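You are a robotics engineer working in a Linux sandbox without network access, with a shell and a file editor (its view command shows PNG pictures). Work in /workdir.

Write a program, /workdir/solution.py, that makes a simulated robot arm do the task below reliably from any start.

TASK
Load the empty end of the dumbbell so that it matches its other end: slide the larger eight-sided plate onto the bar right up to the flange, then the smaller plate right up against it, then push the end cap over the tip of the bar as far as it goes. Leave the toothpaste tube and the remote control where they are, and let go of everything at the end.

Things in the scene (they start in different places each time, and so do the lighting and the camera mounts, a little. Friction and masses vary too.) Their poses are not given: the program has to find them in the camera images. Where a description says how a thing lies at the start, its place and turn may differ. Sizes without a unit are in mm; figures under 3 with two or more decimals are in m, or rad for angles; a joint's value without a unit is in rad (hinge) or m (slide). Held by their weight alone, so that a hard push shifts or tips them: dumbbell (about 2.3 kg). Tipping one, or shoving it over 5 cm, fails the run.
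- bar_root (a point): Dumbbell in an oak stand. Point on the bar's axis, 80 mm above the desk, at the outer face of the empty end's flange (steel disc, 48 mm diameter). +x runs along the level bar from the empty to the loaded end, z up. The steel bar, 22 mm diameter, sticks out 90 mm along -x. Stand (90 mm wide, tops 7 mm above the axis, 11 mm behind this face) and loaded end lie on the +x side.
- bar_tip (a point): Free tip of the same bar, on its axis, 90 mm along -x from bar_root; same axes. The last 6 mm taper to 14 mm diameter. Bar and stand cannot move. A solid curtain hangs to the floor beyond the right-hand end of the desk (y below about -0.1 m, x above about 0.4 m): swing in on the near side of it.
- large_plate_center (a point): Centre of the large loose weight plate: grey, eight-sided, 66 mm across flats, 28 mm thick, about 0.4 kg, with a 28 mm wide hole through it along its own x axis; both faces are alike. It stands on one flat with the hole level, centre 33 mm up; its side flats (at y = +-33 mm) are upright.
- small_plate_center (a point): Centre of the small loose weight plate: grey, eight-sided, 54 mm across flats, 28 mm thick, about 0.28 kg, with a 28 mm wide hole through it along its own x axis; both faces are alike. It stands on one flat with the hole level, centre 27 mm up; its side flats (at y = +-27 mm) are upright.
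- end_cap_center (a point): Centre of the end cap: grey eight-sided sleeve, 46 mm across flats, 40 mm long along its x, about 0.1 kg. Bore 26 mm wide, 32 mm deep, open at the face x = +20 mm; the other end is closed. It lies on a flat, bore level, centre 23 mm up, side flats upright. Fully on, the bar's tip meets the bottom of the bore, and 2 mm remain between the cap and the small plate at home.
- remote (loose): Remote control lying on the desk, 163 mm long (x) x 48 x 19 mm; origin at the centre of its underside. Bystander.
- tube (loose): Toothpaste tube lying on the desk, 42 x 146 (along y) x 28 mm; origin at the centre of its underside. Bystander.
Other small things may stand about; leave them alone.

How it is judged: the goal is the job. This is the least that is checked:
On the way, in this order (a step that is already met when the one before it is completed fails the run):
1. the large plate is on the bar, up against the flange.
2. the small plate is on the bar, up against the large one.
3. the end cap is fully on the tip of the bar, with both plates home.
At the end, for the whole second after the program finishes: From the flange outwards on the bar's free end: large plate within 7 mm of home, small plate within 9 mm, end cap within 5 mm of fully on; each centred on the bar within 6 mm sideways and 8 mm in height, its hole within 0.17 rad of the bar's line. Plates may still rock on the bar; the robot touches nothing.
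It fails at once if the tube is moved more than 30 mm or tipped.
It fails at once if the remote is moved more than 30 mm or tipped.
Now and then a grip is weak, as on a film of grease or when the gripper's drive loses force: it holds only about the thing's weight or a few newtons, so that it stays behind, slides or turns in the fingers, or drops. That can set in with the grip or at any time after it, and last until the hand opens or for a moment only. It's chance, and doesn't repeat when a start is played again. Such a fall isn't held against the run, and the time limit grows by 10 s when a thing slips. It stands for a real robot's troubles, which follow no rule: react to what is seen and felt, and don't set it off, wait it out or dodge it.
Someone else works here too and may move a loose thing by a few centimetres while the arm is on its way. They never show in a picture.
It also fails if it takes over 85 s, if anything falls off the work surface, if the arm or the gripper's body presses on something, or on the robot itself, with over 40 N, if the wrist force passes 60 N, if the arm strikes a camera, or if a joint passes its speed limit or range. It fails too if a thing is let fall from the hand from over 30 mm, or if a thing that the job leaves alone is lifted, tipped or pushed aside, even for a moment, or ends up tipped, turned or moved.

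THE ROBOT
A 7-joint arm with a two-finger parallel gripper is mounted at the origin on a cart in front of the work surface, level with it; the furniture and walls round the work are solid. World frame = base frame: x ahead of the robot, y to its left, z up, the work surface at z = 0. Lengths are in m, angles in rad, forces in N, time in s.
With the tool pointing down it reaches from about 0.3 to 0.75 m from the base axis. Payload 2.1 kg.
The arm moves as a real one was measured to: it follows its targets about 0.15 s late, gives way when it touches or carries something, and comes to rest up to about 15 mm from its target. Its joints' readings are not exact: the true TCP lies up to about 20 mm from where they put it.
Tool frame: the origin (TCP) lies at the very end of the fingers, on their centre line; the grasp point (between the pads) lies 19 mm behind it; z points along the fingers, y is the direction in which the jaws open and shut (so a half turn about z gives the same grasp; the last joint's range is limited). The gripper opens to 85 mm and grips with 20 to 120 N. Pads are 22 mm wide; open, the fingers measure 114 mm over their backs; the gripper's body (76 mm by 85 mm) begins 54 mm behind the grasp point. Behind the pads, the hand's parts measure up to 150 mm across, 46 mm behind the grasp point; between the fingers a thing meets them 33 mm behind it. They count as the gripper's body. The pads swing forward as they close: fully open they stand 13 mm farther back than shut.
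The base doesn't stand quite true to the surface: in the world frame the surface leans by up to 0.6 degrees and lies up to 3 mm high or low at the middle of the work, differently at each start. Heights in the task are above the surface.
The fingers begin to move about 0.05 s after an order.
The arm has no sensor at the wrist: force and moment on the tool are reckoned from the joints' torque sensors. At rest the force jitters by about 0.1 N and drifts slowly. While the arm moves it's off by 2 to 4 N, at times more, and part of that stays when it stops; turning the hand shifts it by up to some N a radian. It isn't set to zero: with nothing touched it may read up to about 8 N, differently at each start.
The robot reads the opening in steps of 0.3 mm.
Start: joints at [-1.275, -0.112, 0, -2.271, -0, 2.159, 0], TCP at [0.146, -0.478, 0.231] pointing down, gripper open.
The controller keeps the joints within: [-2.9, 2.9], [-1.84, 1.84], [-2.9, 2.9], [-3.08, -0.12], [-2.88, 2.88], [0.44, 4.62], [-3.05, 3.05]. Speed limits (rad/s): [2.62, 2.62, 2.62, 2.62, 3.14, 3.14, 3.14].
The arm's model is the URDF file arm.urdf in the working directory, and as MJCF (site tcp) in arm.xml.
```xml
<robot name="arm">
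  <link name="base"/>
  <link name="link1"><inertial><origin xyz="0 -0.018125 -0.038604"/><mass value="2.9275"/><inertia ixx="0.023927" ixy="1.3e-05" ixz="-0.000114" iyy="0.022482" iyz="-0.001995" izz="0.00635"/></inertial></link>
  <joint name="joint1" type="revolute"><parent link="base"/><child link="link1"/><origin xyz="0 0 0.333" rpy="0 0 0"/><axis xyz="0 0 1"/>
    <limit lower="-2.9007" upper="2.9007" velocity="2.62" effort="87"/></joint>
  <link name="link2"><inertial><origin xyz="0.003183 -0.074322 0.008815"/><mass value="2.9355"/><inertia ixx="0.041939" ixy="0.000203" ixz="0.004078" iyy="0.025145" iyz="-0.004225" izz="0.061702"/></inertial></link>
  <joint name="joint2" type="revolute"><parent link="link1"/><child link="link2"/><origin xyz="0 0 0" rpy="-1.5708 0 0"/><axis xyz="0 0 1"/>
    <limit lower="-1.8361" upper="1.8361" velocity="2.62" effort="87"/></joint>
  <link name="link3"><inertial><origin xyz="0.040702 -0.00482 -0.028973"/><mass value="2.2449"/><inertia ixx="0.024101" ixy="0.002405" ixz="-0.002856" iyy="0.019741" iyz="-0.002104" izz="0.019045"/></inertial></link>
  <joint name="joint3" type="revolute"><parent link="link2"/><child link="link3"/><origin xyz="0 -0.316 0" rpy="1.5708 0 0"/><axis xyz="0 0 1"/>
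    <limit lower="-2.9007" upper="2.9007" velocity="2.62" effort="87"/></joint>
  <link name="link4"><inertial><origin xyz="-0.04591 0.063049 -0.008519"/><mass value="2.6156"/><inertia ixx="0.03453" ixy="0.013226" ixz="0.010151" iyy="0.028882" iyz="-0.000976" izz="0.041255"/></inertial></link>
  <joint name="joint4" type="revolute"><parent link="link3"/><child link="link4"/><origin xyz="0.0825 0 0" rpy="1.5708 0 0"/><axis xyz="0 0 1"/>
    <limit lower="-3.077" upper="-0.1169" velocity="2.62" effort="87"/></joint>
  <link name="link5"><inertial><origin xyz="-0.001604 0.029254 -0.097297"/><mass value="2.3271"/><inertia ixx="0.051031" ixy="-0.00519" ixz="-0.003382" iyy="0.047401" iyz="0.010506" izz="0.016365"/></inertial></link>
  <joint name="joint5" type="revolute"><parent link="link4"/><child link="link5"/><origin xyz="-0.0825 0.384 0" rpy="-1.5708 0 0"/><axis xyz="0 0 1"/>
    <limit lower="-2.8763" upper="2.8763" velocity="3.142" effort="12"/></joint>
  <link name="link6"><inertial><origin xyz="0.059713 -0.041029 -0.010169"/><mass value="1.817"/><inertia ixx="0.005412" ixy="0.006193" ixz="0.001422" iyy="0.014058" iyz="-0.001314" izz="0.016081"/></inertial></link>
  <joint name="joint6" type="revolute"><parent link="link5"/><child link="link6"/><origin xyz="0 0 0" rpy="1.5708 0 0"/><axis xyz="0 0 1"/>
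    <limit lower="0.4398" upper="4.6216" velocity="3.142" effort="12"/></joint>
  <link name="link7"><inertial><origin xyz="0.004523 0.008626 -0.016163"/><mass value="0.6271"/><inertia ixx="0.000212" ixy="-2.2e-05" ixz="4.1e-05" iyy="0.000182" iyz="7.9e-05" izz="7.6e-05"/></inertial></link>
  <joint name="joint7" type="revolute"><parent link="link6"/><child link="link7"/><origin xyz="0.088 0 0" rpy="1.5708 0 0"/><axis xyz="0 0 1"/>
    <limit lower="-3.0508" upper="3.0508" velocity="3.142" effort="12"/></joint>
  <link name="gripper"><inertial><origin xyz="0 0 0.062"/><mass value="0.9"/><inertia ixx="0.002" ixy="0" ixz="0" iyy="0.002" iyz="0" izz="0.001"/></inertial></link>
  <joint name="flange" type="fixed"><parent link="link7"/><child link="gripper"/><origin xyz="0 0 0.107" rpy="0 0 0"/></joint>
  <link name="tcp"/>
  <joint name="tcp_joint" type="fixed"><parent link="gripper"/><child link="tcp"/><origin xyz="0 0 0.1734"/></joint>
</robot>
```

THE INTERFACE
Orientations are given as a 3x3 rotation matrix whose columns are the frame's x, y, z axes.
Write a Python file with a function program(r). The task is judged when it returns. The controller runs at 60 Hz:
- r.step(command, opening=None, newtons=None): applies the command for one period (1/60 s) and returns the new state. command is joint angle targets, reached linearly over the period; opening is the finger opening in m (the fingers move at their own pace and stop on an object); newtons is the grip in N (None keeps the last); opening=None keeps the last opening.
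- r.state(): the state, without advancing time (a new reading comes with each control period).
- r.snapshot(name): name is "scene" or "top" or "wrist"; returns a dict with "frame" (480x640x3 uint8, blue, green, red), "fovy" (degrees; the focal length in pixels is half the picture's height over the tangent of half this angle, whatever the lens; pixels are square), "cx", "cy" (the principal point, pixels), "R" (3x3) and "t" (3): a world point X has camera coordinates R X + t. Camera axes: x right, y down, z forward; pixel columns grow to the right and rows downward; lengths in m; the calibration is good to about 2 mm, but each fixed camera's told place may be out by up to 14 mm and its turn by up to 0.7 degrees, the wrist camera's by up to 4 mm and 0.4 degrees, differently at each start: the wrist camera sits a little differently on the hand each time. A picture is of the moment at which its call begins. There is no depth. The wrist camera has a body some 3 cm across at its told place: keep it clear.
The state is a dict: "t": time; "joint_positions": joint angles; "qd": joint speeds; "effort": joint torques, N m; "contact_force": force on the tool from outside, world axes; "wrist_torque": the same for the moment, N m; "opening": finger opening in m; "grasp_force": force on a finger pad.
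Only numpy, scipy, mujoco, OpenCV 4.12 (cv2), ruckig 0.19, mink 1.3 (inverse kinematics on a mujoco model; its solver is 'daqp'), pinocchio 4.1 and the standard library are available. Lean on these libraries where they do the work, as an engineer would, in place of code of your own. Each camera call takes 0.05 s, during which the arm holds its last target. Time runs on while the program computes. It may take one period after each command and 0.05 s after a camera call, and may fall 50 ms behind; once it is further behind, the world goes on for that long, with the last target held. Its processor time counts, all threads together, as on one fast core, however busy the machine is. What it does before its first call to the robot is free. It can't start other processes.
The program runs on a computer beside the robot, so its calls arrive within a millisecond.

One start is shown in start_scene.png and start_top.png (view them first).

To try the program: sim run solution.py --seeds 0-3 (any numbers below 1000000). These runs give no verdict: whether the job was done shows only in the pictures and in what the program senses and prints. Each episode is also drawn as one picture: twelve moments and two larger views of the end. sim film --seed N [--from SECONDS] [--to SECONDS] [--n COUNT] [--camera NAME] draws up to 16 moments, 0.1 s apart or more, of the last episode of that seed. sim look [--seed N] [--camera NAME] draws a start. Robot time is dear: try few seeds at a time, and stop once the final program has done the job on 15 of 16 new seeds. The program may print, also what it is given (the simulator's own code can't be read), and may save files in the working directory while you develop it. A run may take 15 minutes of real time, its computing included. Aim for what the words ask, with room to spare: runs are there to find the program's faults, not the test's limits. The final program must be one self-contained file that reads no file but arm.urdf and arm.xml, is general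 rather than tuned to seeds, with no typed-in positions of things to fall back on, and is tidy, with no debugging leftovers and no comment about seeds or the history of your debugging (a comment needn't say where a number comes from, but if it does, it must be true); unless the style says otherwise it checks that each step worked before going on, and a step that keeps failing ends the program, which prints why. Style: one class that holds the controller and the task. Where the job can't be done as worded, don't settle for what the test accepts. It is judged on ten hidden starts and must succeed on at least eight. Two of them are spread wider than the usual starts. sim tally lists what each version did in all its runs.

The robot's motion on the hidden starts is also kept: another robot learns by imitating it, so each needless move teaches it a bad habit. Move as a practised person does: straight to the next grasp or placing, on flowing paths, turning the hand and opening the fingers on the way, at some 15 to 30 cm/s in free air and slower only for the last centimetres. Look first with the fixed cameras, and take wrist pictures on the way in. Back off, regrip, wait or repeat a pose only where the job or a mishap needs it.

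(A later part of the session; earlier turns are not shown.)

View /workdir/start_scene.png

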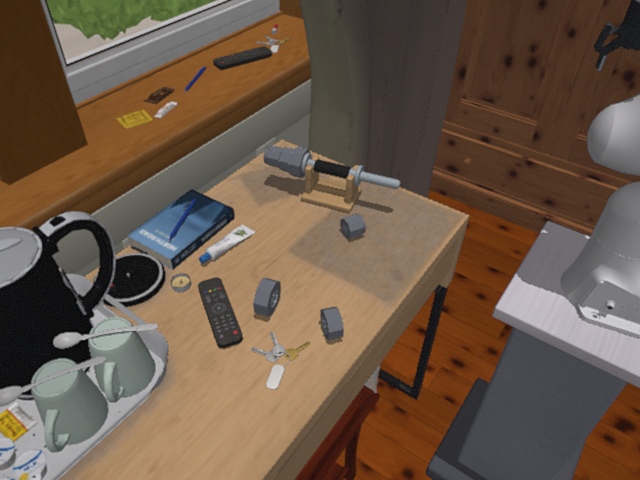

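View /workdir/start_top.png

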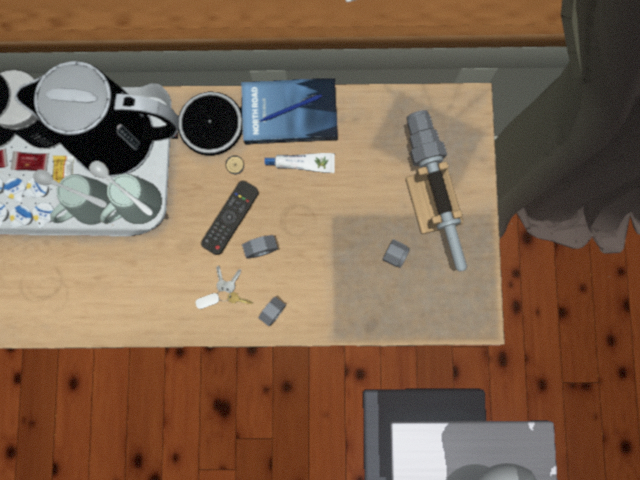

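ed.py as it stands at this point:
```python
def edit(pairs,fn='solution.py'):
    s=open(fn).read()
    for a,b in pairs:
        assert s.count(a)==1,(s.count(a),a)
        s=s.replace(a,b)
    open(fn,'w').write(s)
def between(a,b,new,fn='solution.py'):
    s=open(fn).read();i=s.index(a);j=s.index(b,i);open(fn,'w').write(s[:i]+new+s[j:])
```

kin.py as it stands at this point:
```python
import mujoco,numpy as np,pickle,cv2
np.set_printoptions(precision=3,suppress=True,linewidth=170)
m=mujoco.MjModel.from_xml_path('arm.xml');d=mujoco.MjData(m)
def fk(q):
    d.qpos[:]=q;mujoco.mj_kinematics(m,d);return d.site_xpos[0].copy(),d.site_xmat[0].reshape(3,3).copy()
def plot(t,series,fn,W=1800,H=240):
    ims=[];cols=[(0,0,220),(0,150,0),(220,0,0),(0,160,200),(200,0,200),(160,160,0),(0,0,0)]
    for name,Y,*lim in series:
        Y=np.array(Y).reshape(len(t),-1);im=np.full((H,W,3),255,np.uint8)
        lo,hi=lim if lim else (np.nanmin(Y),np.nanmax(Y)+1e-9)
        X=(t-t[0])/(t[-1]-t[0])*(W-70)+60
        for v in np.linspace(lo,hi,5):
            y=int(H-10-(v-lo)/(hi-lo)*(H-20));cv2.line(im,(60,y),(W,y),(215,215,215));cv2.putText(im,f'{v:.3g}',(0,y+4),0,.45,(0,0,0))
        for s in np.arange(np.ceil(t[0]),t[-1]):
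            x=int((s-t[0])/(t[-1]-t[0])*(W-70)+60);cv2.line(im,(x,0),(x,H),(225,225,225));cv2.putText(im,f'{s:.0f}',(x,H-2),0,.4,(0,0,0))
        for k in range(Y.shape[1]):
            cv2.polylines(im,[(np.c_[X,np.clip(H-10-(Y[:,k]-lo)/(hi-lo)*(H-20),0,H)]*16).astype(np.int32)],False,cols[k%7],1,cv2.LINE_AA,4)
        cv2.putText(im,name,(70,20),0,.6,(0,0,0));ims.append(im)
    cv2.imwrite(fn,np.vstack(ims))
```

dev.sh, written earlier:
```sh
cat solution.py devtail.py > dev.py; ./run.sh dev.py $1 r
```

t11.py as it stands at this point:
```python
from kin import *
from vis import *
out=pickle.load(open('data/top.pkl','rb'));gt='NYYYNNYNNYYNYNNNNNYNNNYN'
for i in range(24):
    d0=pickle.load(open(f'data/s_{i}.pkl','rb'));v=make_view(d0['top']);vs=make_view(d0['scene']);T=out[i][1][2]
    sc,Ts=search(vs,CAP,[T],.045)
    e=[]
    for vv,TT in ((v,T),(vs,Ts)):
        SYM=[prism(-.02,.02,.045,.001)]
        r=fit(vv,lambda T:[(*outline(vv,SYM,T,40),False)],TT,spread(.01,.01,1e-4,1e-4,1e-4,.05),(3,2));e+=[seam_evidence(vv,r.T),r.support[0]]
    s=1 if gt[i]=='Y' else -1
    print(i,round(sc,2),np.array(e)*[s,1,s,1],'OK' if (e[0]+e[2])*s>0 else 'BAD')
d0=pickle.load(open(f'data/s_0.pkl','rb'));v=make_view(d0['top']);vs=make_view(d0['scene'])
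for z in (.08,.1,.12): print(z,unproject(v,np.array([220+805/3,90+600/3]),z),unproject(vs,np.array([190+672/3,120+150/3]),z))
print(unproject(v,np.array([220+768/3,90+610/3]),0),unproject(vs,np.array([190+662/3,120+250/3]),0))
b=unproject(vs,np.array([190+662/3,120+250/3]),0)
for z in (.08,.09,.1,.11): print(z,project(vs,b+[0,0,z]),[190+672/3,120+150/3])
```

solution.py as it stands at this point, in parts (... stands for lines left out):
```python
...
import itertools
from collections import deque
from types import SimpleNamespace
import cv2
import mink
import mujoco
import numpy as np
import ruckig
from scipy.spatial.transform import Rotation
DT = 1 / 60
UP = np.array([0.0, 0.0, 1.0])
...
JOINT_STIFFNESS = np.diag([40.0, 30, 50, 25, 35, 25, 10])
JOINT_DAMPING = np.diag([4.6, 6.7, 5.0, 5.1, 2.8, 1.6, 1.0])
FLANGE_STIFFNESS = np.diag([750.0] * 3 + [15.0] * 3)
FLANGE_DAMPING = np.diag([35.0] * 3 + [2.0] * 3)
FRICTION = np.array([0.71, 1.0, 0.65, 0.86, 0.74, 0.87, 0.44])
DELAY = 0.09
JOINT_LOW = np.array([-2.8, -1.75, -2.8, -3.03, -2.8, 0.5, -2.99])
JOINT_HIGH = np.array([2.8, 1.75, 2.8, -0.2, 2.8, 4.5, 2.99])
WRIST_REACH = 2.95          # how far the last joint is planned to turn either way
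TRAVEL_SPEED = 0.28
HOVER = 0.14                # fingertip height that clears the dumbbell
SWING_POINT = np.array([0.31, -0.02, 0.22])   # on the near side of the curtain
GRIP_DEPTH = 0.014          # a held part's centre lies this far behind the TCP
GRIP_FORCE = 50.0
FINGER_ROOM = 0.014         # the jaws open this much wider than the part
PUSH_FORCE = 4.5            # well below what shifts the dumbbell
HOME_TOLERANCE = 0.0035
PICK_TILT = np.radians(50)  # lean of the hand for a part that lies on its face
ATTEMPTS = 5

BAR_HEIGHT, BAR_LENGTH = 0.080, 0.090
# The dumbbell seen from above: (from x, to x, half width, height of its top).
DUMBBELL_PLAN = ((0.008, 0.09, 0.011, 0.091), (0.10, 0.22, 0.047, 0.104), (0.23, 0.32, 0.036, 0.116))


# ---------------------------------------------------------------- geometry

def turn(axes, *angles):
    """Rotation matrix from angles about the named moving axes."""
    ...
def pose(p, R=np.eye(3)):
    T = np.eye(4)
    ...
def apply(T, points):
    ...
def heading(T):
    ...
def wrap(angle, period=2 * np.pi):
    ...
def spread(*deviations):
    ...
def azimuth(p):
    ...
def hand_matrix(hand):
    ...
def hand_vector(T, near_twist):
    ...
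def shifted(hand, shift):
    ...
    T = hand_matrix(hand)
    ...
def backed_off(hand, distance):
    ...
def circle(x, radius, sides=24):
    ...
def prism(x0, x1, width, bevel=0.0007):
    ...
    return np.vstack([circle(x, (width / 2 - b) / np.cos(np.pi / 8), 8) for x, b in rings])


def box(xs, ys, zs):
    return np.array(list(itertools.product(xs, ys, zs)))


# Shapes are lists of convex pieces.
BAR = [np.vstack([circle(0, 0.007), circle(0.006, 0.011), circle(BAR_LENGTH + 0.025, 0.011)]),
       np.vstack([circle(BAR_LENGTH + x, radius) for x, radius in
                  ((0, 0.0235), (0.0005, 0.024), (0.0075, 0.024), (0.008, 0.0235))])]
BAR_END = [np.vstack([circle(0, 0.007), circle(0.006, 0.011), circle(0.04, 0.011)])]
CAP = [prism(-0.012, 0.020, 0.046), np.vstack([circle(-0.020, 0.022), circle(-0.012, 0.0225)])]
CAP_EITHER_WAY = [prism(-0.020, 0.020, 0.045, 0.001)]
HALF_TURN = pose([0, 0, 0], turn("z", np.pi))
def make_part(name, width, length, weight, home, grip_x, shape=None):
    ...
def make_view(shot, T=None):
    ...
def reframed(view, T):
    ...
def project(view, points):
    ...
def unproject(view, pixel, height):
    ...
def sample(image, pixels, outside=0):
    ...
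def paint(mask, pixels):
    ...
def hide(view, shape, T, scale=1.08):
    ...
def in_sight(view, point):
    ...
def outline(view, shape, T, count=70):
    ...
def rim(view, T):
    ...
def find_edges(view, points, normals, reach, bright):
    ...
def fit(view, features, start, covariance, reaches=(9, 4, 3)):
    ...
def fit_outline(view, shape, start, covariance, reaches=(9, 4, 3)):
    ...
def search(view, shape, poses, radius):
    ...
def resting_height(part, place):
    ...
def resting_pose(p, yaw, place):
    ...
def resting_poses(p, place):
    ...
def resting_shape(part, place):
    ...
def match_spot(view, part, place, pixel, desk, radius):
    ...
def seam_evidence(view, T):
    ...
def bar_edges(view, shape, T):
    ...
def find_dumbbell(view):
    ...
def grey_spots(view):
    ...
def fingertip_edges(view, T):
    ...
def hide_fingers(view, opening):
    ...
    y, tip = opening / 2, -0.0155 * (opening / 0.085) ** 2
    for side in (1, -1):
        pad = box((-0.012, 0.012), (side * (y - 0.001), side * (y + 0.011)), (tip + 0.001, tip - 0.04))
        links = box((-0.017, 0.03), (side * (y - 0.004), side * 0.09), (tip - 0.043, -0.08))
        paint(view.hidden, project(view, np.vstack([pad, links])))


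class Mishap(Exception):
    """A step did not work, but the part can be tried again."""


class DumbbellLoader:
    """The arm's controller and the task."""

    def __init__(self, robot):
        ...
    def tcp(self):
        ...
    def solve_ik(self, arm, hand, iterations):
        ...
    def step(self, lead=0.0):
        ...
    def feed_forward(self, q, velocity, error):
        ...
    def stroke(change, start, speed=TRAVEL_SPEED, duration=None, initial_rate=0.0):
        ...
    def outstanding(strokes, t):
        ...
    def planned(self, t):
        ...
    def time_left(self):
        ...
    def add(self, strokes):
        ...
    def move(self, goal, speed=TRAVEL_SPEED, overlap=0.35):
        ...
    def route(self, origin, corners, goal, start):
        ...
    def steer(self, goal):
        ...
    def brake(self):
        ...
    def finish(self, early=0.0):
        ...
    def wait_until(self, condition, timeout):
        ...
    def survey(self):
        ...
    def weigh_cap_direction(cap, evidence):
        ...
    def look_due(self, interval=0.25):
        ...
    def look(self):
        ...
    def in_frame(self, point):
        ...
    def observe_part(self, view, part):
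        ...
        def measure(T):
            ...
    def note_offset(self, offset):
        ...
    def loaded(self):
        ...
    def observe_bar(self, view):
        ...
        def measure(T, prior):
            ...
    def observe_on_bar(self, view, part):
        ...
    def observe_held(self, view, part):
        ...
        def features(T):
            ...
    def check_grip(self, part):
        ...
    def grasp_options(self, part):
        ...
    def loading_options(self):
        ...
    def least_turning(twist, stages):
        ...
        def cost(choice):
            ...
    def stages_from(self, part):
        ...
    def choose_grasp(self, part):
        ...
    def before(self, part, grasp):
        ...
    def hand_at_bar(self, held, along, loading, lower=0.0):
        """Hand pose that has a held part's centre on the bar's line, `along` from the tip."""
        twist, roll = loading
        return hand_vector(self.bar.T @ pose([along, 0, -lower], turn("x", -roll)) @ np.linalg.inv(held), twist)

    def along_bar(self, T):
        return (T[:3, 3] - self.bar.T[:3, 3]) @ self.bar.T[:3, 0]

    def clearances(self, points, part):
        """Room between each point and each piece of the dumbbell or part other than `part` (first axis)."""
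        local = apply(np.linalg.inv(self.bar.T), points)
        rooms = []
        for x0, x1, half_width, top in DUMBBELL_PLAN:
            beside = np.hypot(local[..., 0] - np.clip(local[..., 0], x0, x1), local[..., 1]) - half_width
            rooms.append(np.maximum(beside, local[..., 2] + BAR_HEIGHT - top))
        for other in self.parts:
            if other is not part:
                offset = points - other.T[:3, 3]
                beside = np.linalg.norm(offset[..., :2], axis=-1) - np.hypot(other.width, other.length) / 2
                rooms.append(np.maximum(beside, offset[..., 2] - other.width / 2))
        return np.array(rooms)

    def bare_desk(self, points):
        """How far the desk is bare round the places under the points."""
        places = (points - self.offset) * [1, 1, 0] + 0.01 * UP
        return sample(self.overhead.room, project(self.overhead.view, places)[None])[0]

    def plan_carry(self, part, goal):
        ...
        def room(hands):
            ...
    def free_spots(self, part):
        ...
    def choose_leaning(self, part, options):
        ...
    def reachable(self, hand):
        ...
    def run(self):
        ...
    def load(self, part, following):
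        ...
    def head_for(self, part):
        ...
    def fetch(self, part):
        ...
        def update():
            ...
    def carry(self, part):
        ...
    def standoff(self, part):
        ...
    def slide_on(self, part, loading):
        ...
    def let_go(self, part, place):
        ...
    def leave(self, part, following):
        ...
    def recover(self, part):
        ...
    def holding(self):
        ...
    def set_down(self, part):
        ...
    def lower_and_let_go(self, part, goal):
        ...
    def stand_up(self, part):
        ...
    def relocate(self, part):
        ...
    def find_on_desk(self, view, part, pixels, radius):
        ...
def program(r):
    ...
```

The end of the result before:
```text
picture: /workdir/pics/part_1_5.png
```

```bash
cd /workdir; python - <<'E'
from ed import *
between("DUMBBELL_PLAN =","\n\n\n# ----",'''DUMBBELL_PLAN = ((0.0, 0.09, 0.011, 0.091), (0.09, 0.23, 0.046, 0.02), (0.09, 0.23, 0.031, 0.104),
                 (0.23, 0.26, 0.035, 0.115), (0.26, 0.33, 0.029, 0.109))''')
between("    def clearances","    def bare_desk",'''    def clearances(self, points, part):
        """Room between each point and each piece of the dumbbell or part other than `part` (first axis)."""
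        blocks = [(self.bar.T @ pose([(x0 + x1) / 2, 0, 0]), (x1 - x0) / 2, half_width, top - BAR_HEIGHT)
                  for x0, x1, half_width, top in DUMBBELL_PLAN]
        blocks += [(other.T, other.length / 2, other.width * 0.53, other.width * 0.53)
                   for other in self.parts if other is not part]
        rooms = []
        for T, half_length, half_width, top in blocks:
            local = (points - T[:3, 3]) @ turn("z", heading(T))
            outside = np.dstack([np.abs(local[..., 0]) - half_length, np.abs(local[..., 1]) - half_width,
                                 local[..., 2] - top]).reshape(points.shape)
            rooms.append(np.linalg.norm(np.maximum(outside, 0), axis=-1) + np.minimum(outside.max(-1), 0))
        return np.array(rooms)

''')
edit([("class Mishap(",'''def hand_outline(opening):
    """Points on the outside of the fingers, the gripper's body and the camera, in the tool frame."""
    y, tip, sides = opening / 2, -0.013 * (opening / 0.085) ** 2, np.array([-1, 1])
    return np.vstack([box((-0.011, 0.011), sides * (y + 0.008), (tip,)),
                      box((-0.013, 0.013), sides * (y + 0.015), (tip - 0.025,)),
                      box((-0.012, 0.012), sides * (y + 0.033), (-0.065, -0.09)),
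                      box((-0.02, 0.02), np.r_[sides * (y + 0.012), sides * y / 2], (-0.055,)),
                      box((-0.038, 0.038), (-0.025, 0, 0.025), (-0.075, -0.11)),
                      box((-0.085,), (-0.03, 0.005), (-0.125, -0.16))])


class Mishap(''')])
E
cat > t14.py <<'E'
from kin import *
from solution import *
out=pickle.load(open('data/top.pkl','rb'))
class F:
    def state(s): return dict(t=0,joint_positions=np.array([-1.275,-.112,0,-2.271,0,2.159,0]),contact_force=np.zeros(3))
for i in range(24):
    L=DumbbellLoader(F());L.bar.T=out[i][0]
    for p,T in zip(L.parts,out[i][1]): p.T=T
    for p in L.parts:
        res=[]
        for pitch in (0,-.15,.15,-.3,.3):
            H=p.T@pose([0,0,0],turn('y',pitch))@np.linalg.inv(p.grip)
            res.append(L.clearances(apply(H,hand_outline(p.width+.014)),p).min()*1000)
        if res[0]<15: print(i,p.name,np.round(res,0))
        p.T=L.bar.T@pose([p.home,0,-.003])
E
python t14.py
```

```text
3 large plate [-11. -12.  -9.  -9.  -8.]
5 small plate [ -9. -13.  -5. -11.  -6.]
6 end cap [11.  8. 18.  6. 25.]
16 large plate [12. 14. 11. 16.  9.]
20 small plate [ 6.  2.  4. -1.  6.]
```

```bash
cd /workdir; python - <<'E'
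s=open('t14.py').read()
s=s.replace("for pitch in (0,-.15,.15,-.3,.3):","for roll,pitch in [(r,p) for p in (0,.15,-.15) for r in (0,-.12,.12,-.24,.24)]:").replace("turn('y',pitch)","turn('xy',roll,pitch)")
open('t14.py','w').write(s)
E
python t14.py; python show.py 3 e | head -14; python show.py 3 i "[7,8,9,10,11,12]"
```

View /workdir/m2.png

```text
3 large plate [-11.  -4. -16.   3. -21.  -9.  -3. -15.   5. -20. -12.  -6. -16.   1. -19.]
5 small plate [ -9. -13. -10.  -7. -17.  -5. -11.  -6. -10. -11. -13. -10. -10. -13. -11.]
6 end cap [11. 17.  8. 23.  5. 18. 22. 16. 27. 15.  8. 14. -0. 19. -4.]
16 large plate [12. 16. 10. 20.  6. 11. 14.  9. 19.  2. 14. 19. 12. 20. 10.]
20 small plate [  6.  -2.  13.  -6.  19.   4.  -4.  10.  -8.  18.   2.  -5.  10. -12.  16.]
0.15 == fetch large plate goal [ 145.7 -478.2  229.8] [-0.   0.  -0.2]
2.13 #3 bar False [419.7  92.9  80. ] [13.3  0.  -0. ]  1ms
2.40 #4 bar False [419.7  92.9  80. ] [13.3  0.  -0. ]  0ms
2.67 #5 bar False [419.7  92.9  80. ] [13.3  0.  -0. ]  1ms
2.93 #6 bar True [430.4  96.2  85.2] [13.3 -0.1  0. ] sup 0.81/47 7ms
3.67 #7 part False [682.9 251.4  38.2] [23. -0. -0.] sup 0.97/31 11ms
3.93 #8 part True [677.1 273.4  33. ] [21.9  0.   0. ] sup 0.93/61 7ms
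4.20 #9 part True [675.3 272.6  34.4] [22.2  0.   0. ] sup 0.80/70 1ms
4.47 #10 part True [674.7 272.7  35.9] [22.1  0.   0. ] sup 0.84/70 4ms
4.73 #11 part True [672.8 274.2  37.8] [22.5  0.   0. ] sup 0.79/70 4ms
5.47 == carry large plate goal [672.8 274.2  23.8] [0.3 0.  0. ]
6.03 #12 held True [ -1.6   0.3 -15.6] [ 0.1  1.8 -0. ] sup 0.89/99 5ms
6.55 #13 held True [ -1.6   0.4 -15.6] [ 0.1  1.8 -0.1] sup 0.84/99 5ms
7.07 #14 held True [ -1.5   0.4 -15.7] [ 0.1  1.8 -0.1] sup 0.88/99 8ms
```

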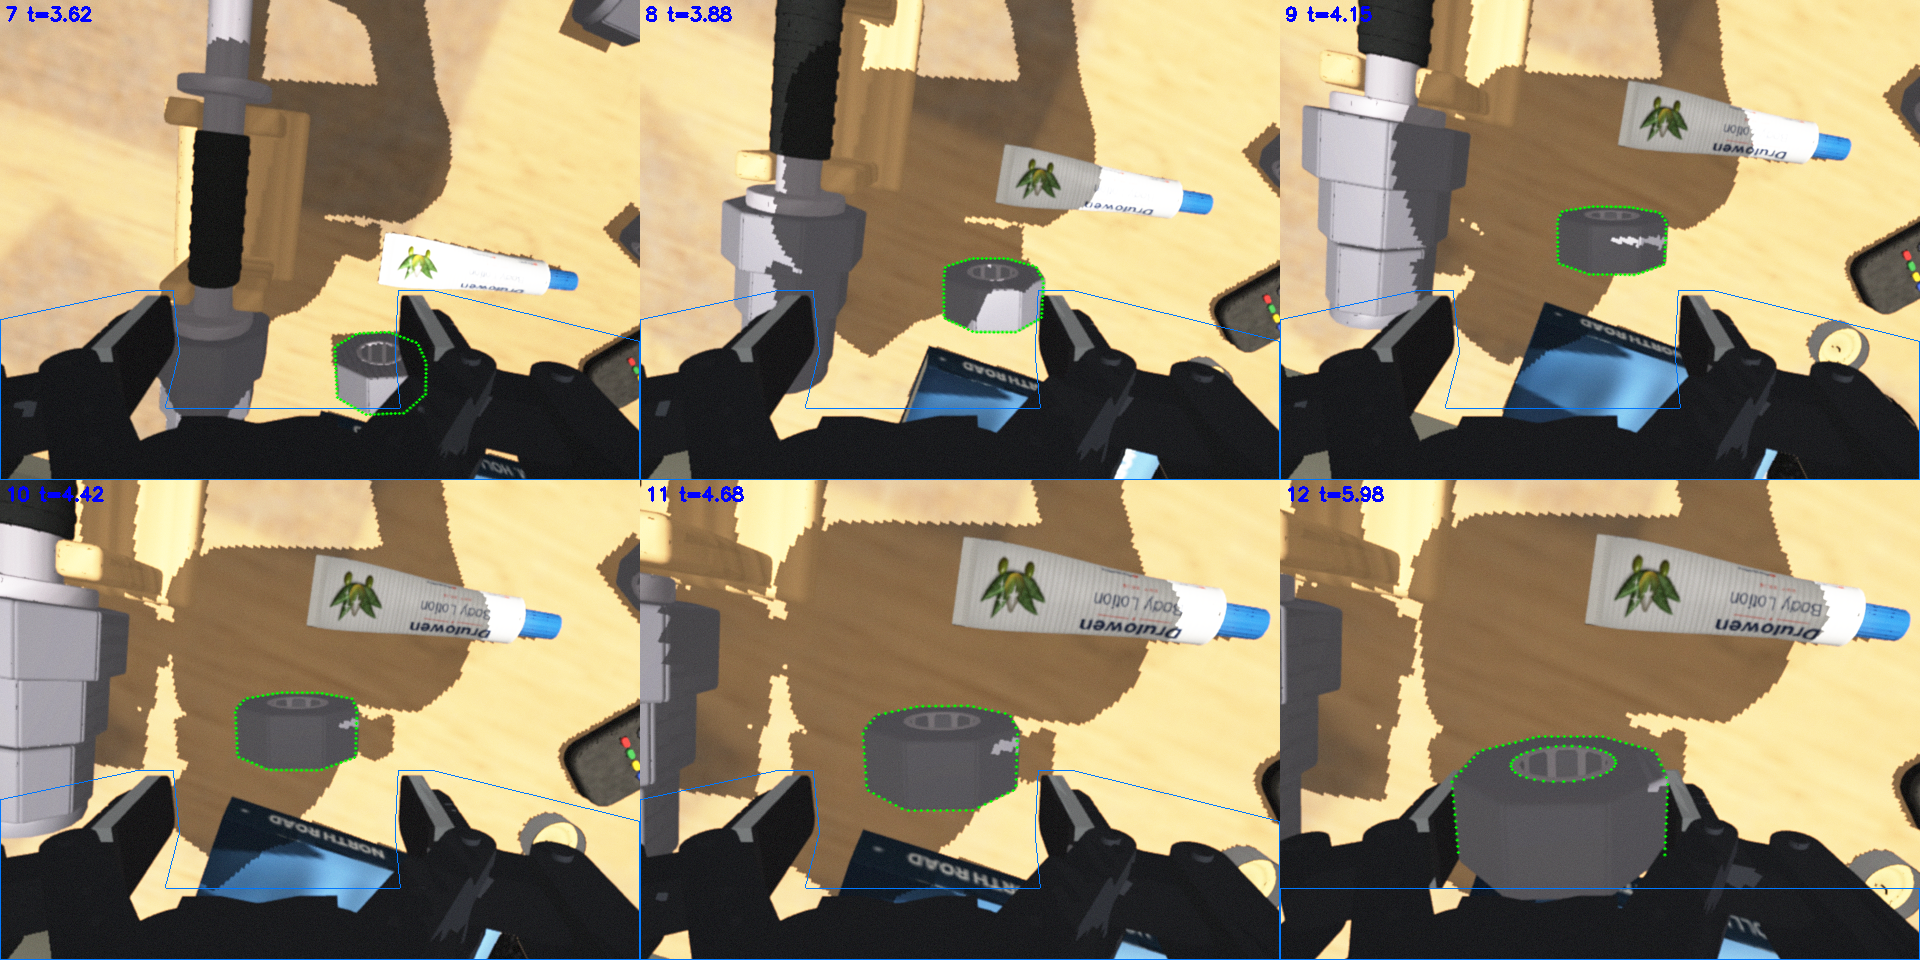

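```bash
cd /workdir; cat >> t14.py <<'E'
L=DumbbellLoader(F());L.bar.T=out[5][0]
for p,T in zip(L.parts,out[5][1]): p.T=T
L.parts[0].T=L.bar.T@pose([.076,0,-.003]);p=L.parts[1]
print((np.linalg.inv(L.bar.T)@p.T).round(3))
H=p.T@np.linalg.inv(p.grip);P=apply(H,hand_outline(.068));c=L.clearances(P,p).min(0)
print((np.c_[hand_outline(.068),apply(np.linalg.inv(L.bar.T),P),c]*1000)[c<.012].round(0))
for pitch in (.3,.45,.6,.75):
    print(pitch,[round(L.clearances(apply(p.T@pose([0,0,0],turn('xy',r,pitch))@np.linalg.inv(p.grip),hand_outline(.068)),p).min()*1000) for r in (0,-.12,.12,-.24,.24)])
E
python t14.py | tail -22
```

```text
20 small plate [  6.  -2.  13.  -6.  19.   4.  -4.  10.  -8.  18.   2.  -5.  10. -12.  16.]
[[ 0.503 -0.865 -0.     0.03 ]
 [ 0.865  0.503 -0.     0.046]
 [ 0.     0.     1.    -0.053]
 [ 0.     0.     0.     1.   ]]
[[-11. -42.  -8.  71.  33. -59.  -2.]
 [ 11. -42.  -8.  60.  14. -59.   2.]
 [-13. -49. -33.  78.  31. -34.  -4.]
 [ 13. -49. -33.  65.   8. -34.  -3.]
 [-12. -67. -65.  93.  21.  -2.  -3.]
 [-12. -67. -90.  93.  21.  23.  -1.]
 [ 12. -67. -65.  81.   0.  -2.  -9.]
 [ 12. -67. -90.  81.   0.  23.  -9.]
 [-20. -46. -55.  79.  38. -12.   3.]
 [ 20. -46. -55.  59.   4. -12.  -7.]
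 [ 20. -17. -55.  33.  18. -12.   7.]
 [ 38. -25. -75.  31.  -1.   8.  -3.]
 [ 38.   0. -75.  10.  11.   8.   0.]]
0.3 [-6, -7, -9, -14, -16]
0.45 [-8, -6, -11, -7, -13]
0.6 [-9, -7, -12, -7, -13]
0.75 [-11, -8, -13, -7, -13]
```

```bash
cd /workdir; bash dev.sh 5 | grep -v drawn; python show.py 5 ep 9 22 | sed -n '/leave large/,/slide_on/p'; sim film --seed 5 --from 7.5 --to 14.7 --n 12 --camera scene
```

View /workdir/m.png

```text
seed 5: ran (27.12 s, 0.34 s of it while the program computed)
  peaks (forces smoothed over 0.04 s; joint_speed as a share of its limit): {'wrist_N': 10.61, 'joint_speed': 0.72}
  printed:
    11.7 s: the fingers met something on the way to the small plate
    DONE 25.7 [' -0.3', ' 0.8', ' 0.6']
1 run
9.42 == leave large plate goal [514.8 150.1  69.3] [170.8   0.6  -2. ]
9.42 == let_go large plate goal [514.8 150.1  69.3] [170.8   0.6  -2. ]
10.32 #25 on_bar True [507.8 149.9  83.9] [ 7.1 -0.3  1.8] sup 0.97/31 64ms SHORT -0.3
10.32 == fetch small plate goal [460.7 190.3 143.2] [44. -0.  0.]
10.58 #26 part False [460.1 188.9  30.2] [66.4 -0.  -0. ] sup 0.67/70 5ms
10.85 #27 part True [459.  189.2  25.4] [67.7  0.   0. ] sup 0.73/70 6ms
11.12 #28 part True [460.2 188.6  28.2] [67.  0.  0.] sup 0.93/70 4ms
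11.38 #29 part True [460.2 188.9  28.3] [67.5  0.   0. ] sup 1.00/70 3ms
11.65 #30 part True [459.4 189.3  28.8] [67.5  0.   0. ] sup 1.00/70 4ms
11.73 == recover small plate goal [460.  190.7  14.8] [45.  0.  0.]
12.00 == fetch small plate goal [460.1 190.6 141.5] [45.  0.  0.]
12.07 #31 part True [458.  190.3  29.8] [67.6  0.   0. ] sup 0.99/70 2ms
12.33 #32 part True [458.2 190.4  29.8] [67.6  0.   0. ] sup 1.00/70 2ms
12.60 #33 part True [459.2 189.7  28.7] [67.6  0.   0. ] sup 1.00/70 6ms
12.87 #34 part True [459.6 189.3  28.4] [67.6  0.   0. ] sup 1.00/70 5ms
13.13 #35 part True [458.4 190.1  29.5] [67.6  0.   0. ] sup 1.00/70 3ms
13.77 == carry small plate goal [458.9 191.5  15.5] [44.9  0.   0. ]
14.13 #36 held True [ -1.5   0.2 -15.2] [0.1 0.3 0.1] sup 0.87/102 5ms
14.45 #37 held True [ -1.5   0.2 -15.2] [0.1 0.3 0.1] sup 0.84/102 4ms
14.77 #38 held True [ -1.5   0.2 -15.2] [0.2 0.3 0.1] sup 0.83/102 5ms
15.03 #39 held True [ -1.4   0.2 -15.2] [0.2 0.3 0.1] sup 0.84/102 5ms
15.03 #39 bar False [431.9 140.9  85.5] [ 6.6 -0.8  0. ] sup 0.00/23 8ms rel [-3.9 24.5 -1.2]
15.25 #40 held True [ -1.4   0.2 -15.2] [0.2 0.3 0.1] sup 0.85/102 8ms
15.25 #40 bar False [431.9 140.9  85.5] [ 6.6 -0.8  0. ] sup 0.00/27 8ms rel [-16.   18.3  -1.1]
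15.47 #41 held True [ -1.3   0.3 -15.2] [ 0.2  0.4 -0. ] sup 0.84/102 6ms
15.47 #41 bar True [441.4 100.   83.3] [18.6 -0.7 -0. ] sup 0.97/32 16ms rel [-20.9  59.6   1.3]
15.68 #42 held True [ -1.3   0.3 -15.2] [ 0.3  0.4 -0.1] sup 0.87/102 7ms
15.68 #42 bar True [441.5 100.   83.3] [18.9 -0.7  0. ] sup 1.00/30 8ms rel [-34.1  55.    1.5]
15.90 #43 held True [ -1.2   0.3 -15.1] [ 0.3  0.4 -0.2] sup 0.88/102 7ms
15.90 #43 bar True [441.5 100.7  84.1] [19.  -0.8 -0. ] sup 0.96/28 8ms rel [-47.5  29.6   0.2]
15.90 == slide_on small plate goal [393.5  83.6  68.3] [187.3   1.1  -1.2]
picture: /workdir/pics/part_2_5.png
```

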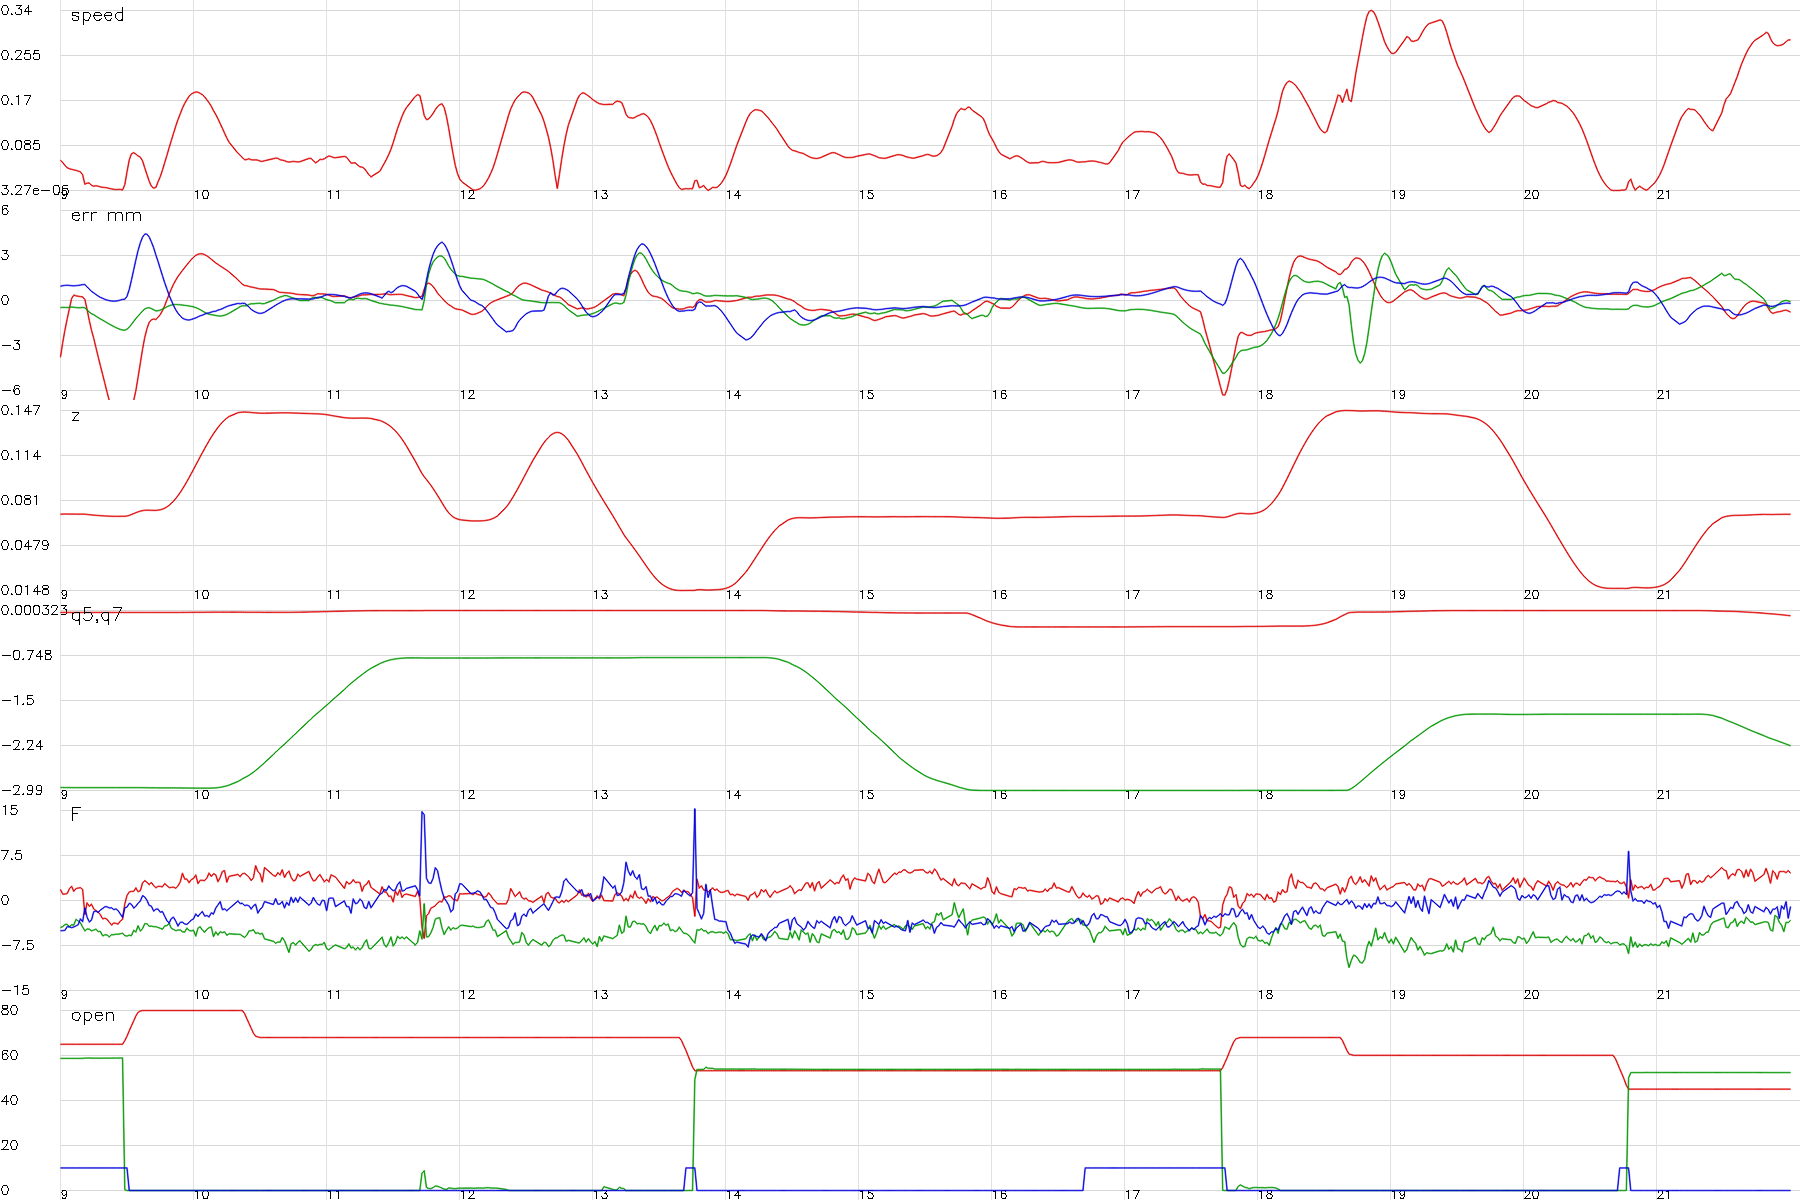

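```bash
cd /workdir; python - <<'E'
from ed import *
between("# The dumbbell seen from above","\n\n\n# ----",'''# The dumbbell in the bar's frame: cylinders (from x, to x, radius), stand (from x, to x, half width, top).
DUMBBELL = ((0.0, 0.09, 0.011), (0.09, 0.098, 0.024), (0.098, 0.23, 0.016), (0.23, 0.26, 0.036), (0.26, 0.33, 0.029))
STAND = ((0.095, 0.225, 0.046, -0.065), (0.10, 0.22, 0.031, 0.007))''')
between("    def clearances","    def bare_desk",'''    def clearances(self, points, part):
        """Room between each point and each piece of the dumbbell or part other than `part` (first axis)."""
        x, y, z = np.moveaxis(apply(np.linalg.inv(self.bar.T), points), -1, 0)
        radius = np.hypot(y, z)
        rooms = [distance(np.maximum(x0 - x, x - x1), radius - r) for x0, x1, r in DUMBBELL]
        rooms += [distance(np.maximum(x0 - x, x - x1), distance(np.abs(y) - half_width, z - top))
                  for x0, x1, half_width, top in STAND]
        for other in self.parts:
            if other is not part:
                x, y, z = np.moveaxis(apply(np.linalg.inv(other.T), points), -1, 0)
                rooms.append(distance(np.abs(x) - other.length / 2, np.hypot(y, z) - 0.54 * other.width))
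        return np.array(rooms)

''')
between("def hand_outline","class Mishap",'''def hand_outline(opening):
    """Points on the outside of the fingers, the gripper's body, the camera and the wrist, in the tool frame."""
    y, tip = opening / 2, -0.013 * (opening / 0.085) ** 2
    profiles = ([(0.011, y, tip), (0.011, y + 0.008, tip), (0.013, y + 0.015, tip - 0.025),
                 (0.012, y + 0.033, -0.065), (0.012, y + 0.033, -0.09)],
                [(0.02, y + 0.012, -0.052), (0.02, 0.005, -0.06)],
                [(0.038, 0.0, -0.073), (0.025, 0.04, -0.073), (0.03, 0.04, -0.11), (0.038, 0.0, -0.11)])
    half = np.vstack([np.linspace(a, b, 3) for profile in profiles for a, b in itertools.pairwise(profile)])
    half = np.unique(half, axis=0)
    return np.vstack([half * mirror for mirror in box((-1, 0, 1), (-1, 1), (1,))]
                     + [box((-0.085, -0.055), (-0.03, 0.005), (-0.125, -0.16)),
                        box((-0.05, 0.05), (-0.05, 0.05), (-0.18, -0.3))])


def part_outline(part):
    ends = (-part.length / 2, part.length / 2)
    return np.vstack([circle(x, share * part.width, 8) for x in ends for share in (0.25, 0.54)])


''')
edit([("# Shapes are lists",'''def distance(a, b):
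    """Signed distance from a body, given the signed distances past two of its bounds."""
    return np.hypot(np.maximum(a, 0), np.maximum(b, 0)) + np.minimum(np.maximum(a, b), 0)


# Shapes are lists''')])
E
cat > t14.py <<'E'
from kin import *
from solution import *
out=pickle.load(open('data/top.pkl','rb'))
class F:
    def state(s): return dict(t=0,joint_positions=np.array([-1.275,-.112,0,-2.271,0,2.159,0]),contact_force=np.zeros(3))
def room(L,p,yaw,roll,pitch):
    H=p.T@pose([0,0,0],turn('zxy',yaw,roll,pitch))@np.linalg.inv(p.grip)
    P=np.vstack([apply(H,hand_outline(p.width+.014)),apply(p.T,part_outline(p))])
    return round(L.clearances(P-np.arange(0,.09,.015)[:,None,None]*H[:3,2],p).min()*1000)
print(len(hand_outline(.06)))
for i in range(24):
    L=DumbbellLoader(F());L.bar.T=out[i][0]
    for p,T in zip(L.parts,out[i][1]): p.T=T
    if i==5:
        print('before loading')
        for yaw in (0,.25):
          for roll in (0,-.24,.24): print(yaw,roll,[room(L,L.parts[1],yaw,roll,q) for q in np.arange(-.9,.91,.15)])
    for p in L.parts:
        r=room(L,p,0,0,0)
        if r<15: print(i,p.name,r)
        if r<5:
          for yaw in (0,-.25,.25):
            for roll in (0,-.24,.24): print(yaw,roll,[room(L,p,yaw,roll,q) for q in np.arange(-.9,.91,.15)])
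        p.T=L.bar.T@pose([p.home,0,-.003])
E
python t14.py
```

```text
130
3 large plate -10
0 0 [-15, -13, -14, -12, -11, -12, -10, -9, -7, -6, -5, -4, -3]
0 -0.24 [-14, -11, -7, -1, 3, 6, 9, 10, 11, 10, 8, 9, 8]
0 0.24 [-15, -15, -15, -20, -24, -24, -24, -23, -21, -17, -8, -3, 1]
-0.25 0 [-13, -12, -12, -13, -12, -9, -10, -11, -12, -12, -12, -12, -12]
-0.25 -0.24 [-4, -4, -3, -1, 1, 3, 7, 7, 4, 1, -2, -4, -5]
-0.25 0.24 [-16, -15, -12, -14, -15, -18, -24, -24, -23, -24, -22, -18, -11]
0.25 0 [-15, -15, -17, -17, -14, -11, -8, -5, -1, 1, 4, 9, 15]
0.25 -0.24 [-14, -12, -9, -4, 1, 6, 10, 12, 15, 17, 19, 21, 22]
0.25 0.24 [-14, -19, -26, -27, -26, -23, -21, -15, -7, -3, 3, 11, 18]
before loading
0 0 [-10, -8, -8, -9, -6, -10, -9, -4, -1, -3, 2, 2, 8]
0 -0.24 [-9, -7, -10, -10, -9, -4, -1, 4, 8, 12, 13, 14, 15]
0 0.24 [-6, -7, -7, -11, -9, -8, -10, -8, -8, -8, -5, -2, 4]
0.25 0 [-6, -8, -7, -9, -7, -11, -1, -2, 5, 7, 13, 16, 8]
0.25 -0.24 [-9, -8, -9, -10, -9, -6, 1, 10, 15, 18, 21, 15, 2]
0.25 0.24 [-7, -9, -9, -11, -10, -9, -7, -7, -5, 3, 7, 11, 13]
5 small plate -11
0 0 [-10, -12, -13, -14, -13, -14, -11, -13, -12, -10, -9, -3, 1]
0 -0.24 [-9, -7, -10, -10, -11, -9, -12, -11, -9, -10, -7, -5, -2]
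0 0.24 [-6, -12, -13, -14, -14, -14, -13, -14, -13, -13, -7, -2, 3]
-0.25 0 [-8, -8, -8, -9, -12, -13, -14, -13, -13, -13, -13, -10, -9]
-0.25 -0.24 [-7, -9, -10, -10, -10, -7, -13, -12, -13, -12, -10, -11, -10]
-0.25 0.24 [-9, -5, -8, -12, -13, -14, -14, -14, -13, -14, -14, -12, -10]
0.25 0 [-13, -14, -13, -14, -14, -12, -11, -10, -9, -5, 2, 8, 11]
0.25 -0.24 [-12, -13, -14, -13, -13, -13, -12, -11, -6, -2, 1, 3, 4]
0.25 0.24 [-13, -13, -13, -14, -14, -14, -13, -14, -10, -3, 3, 8, 12]
6 end cap 11
20 small plate 4
0 0 [-11, -12, -8, -3, 0, 4, 4, 3, 5, 8, 11, 14, 17]
0 -0.24 [-18, -22, -22, -21, -16, -12, -9, -9, -7, -2, 3, 11, 14]
0 0.24 [-4, 2, 7, 10, 13, 17, 18, 19, 20, 23, 24, 26, 27]
-0.25 0 [-22, -21, -13, -5, 1, 0, 4, 9, 13, 18, 23, 28, 33]
-0.25 -0.24 [-25, -26, -26, -15, -9, -8, -8, -2, 5, 13, 19, 24, 29]
-0.25 0.24 [-14, -5, 3, 9, 13, 14, 17, 22, 26, 30, 33, 36, 37]
0.25 0 [1, 1, 1, 2, 4, 5, 2, 3, 2, 3, 2, 4, 5]
0.25 -0.24 [-5, -12, -12, -12, -12, -11, -10, -12, -12, -12, -9, -4, -2]
0.25 0.24 [10, 12, 13, 15, 17, 19, 17, 17, 16, 16, 15, 15, 15]
```

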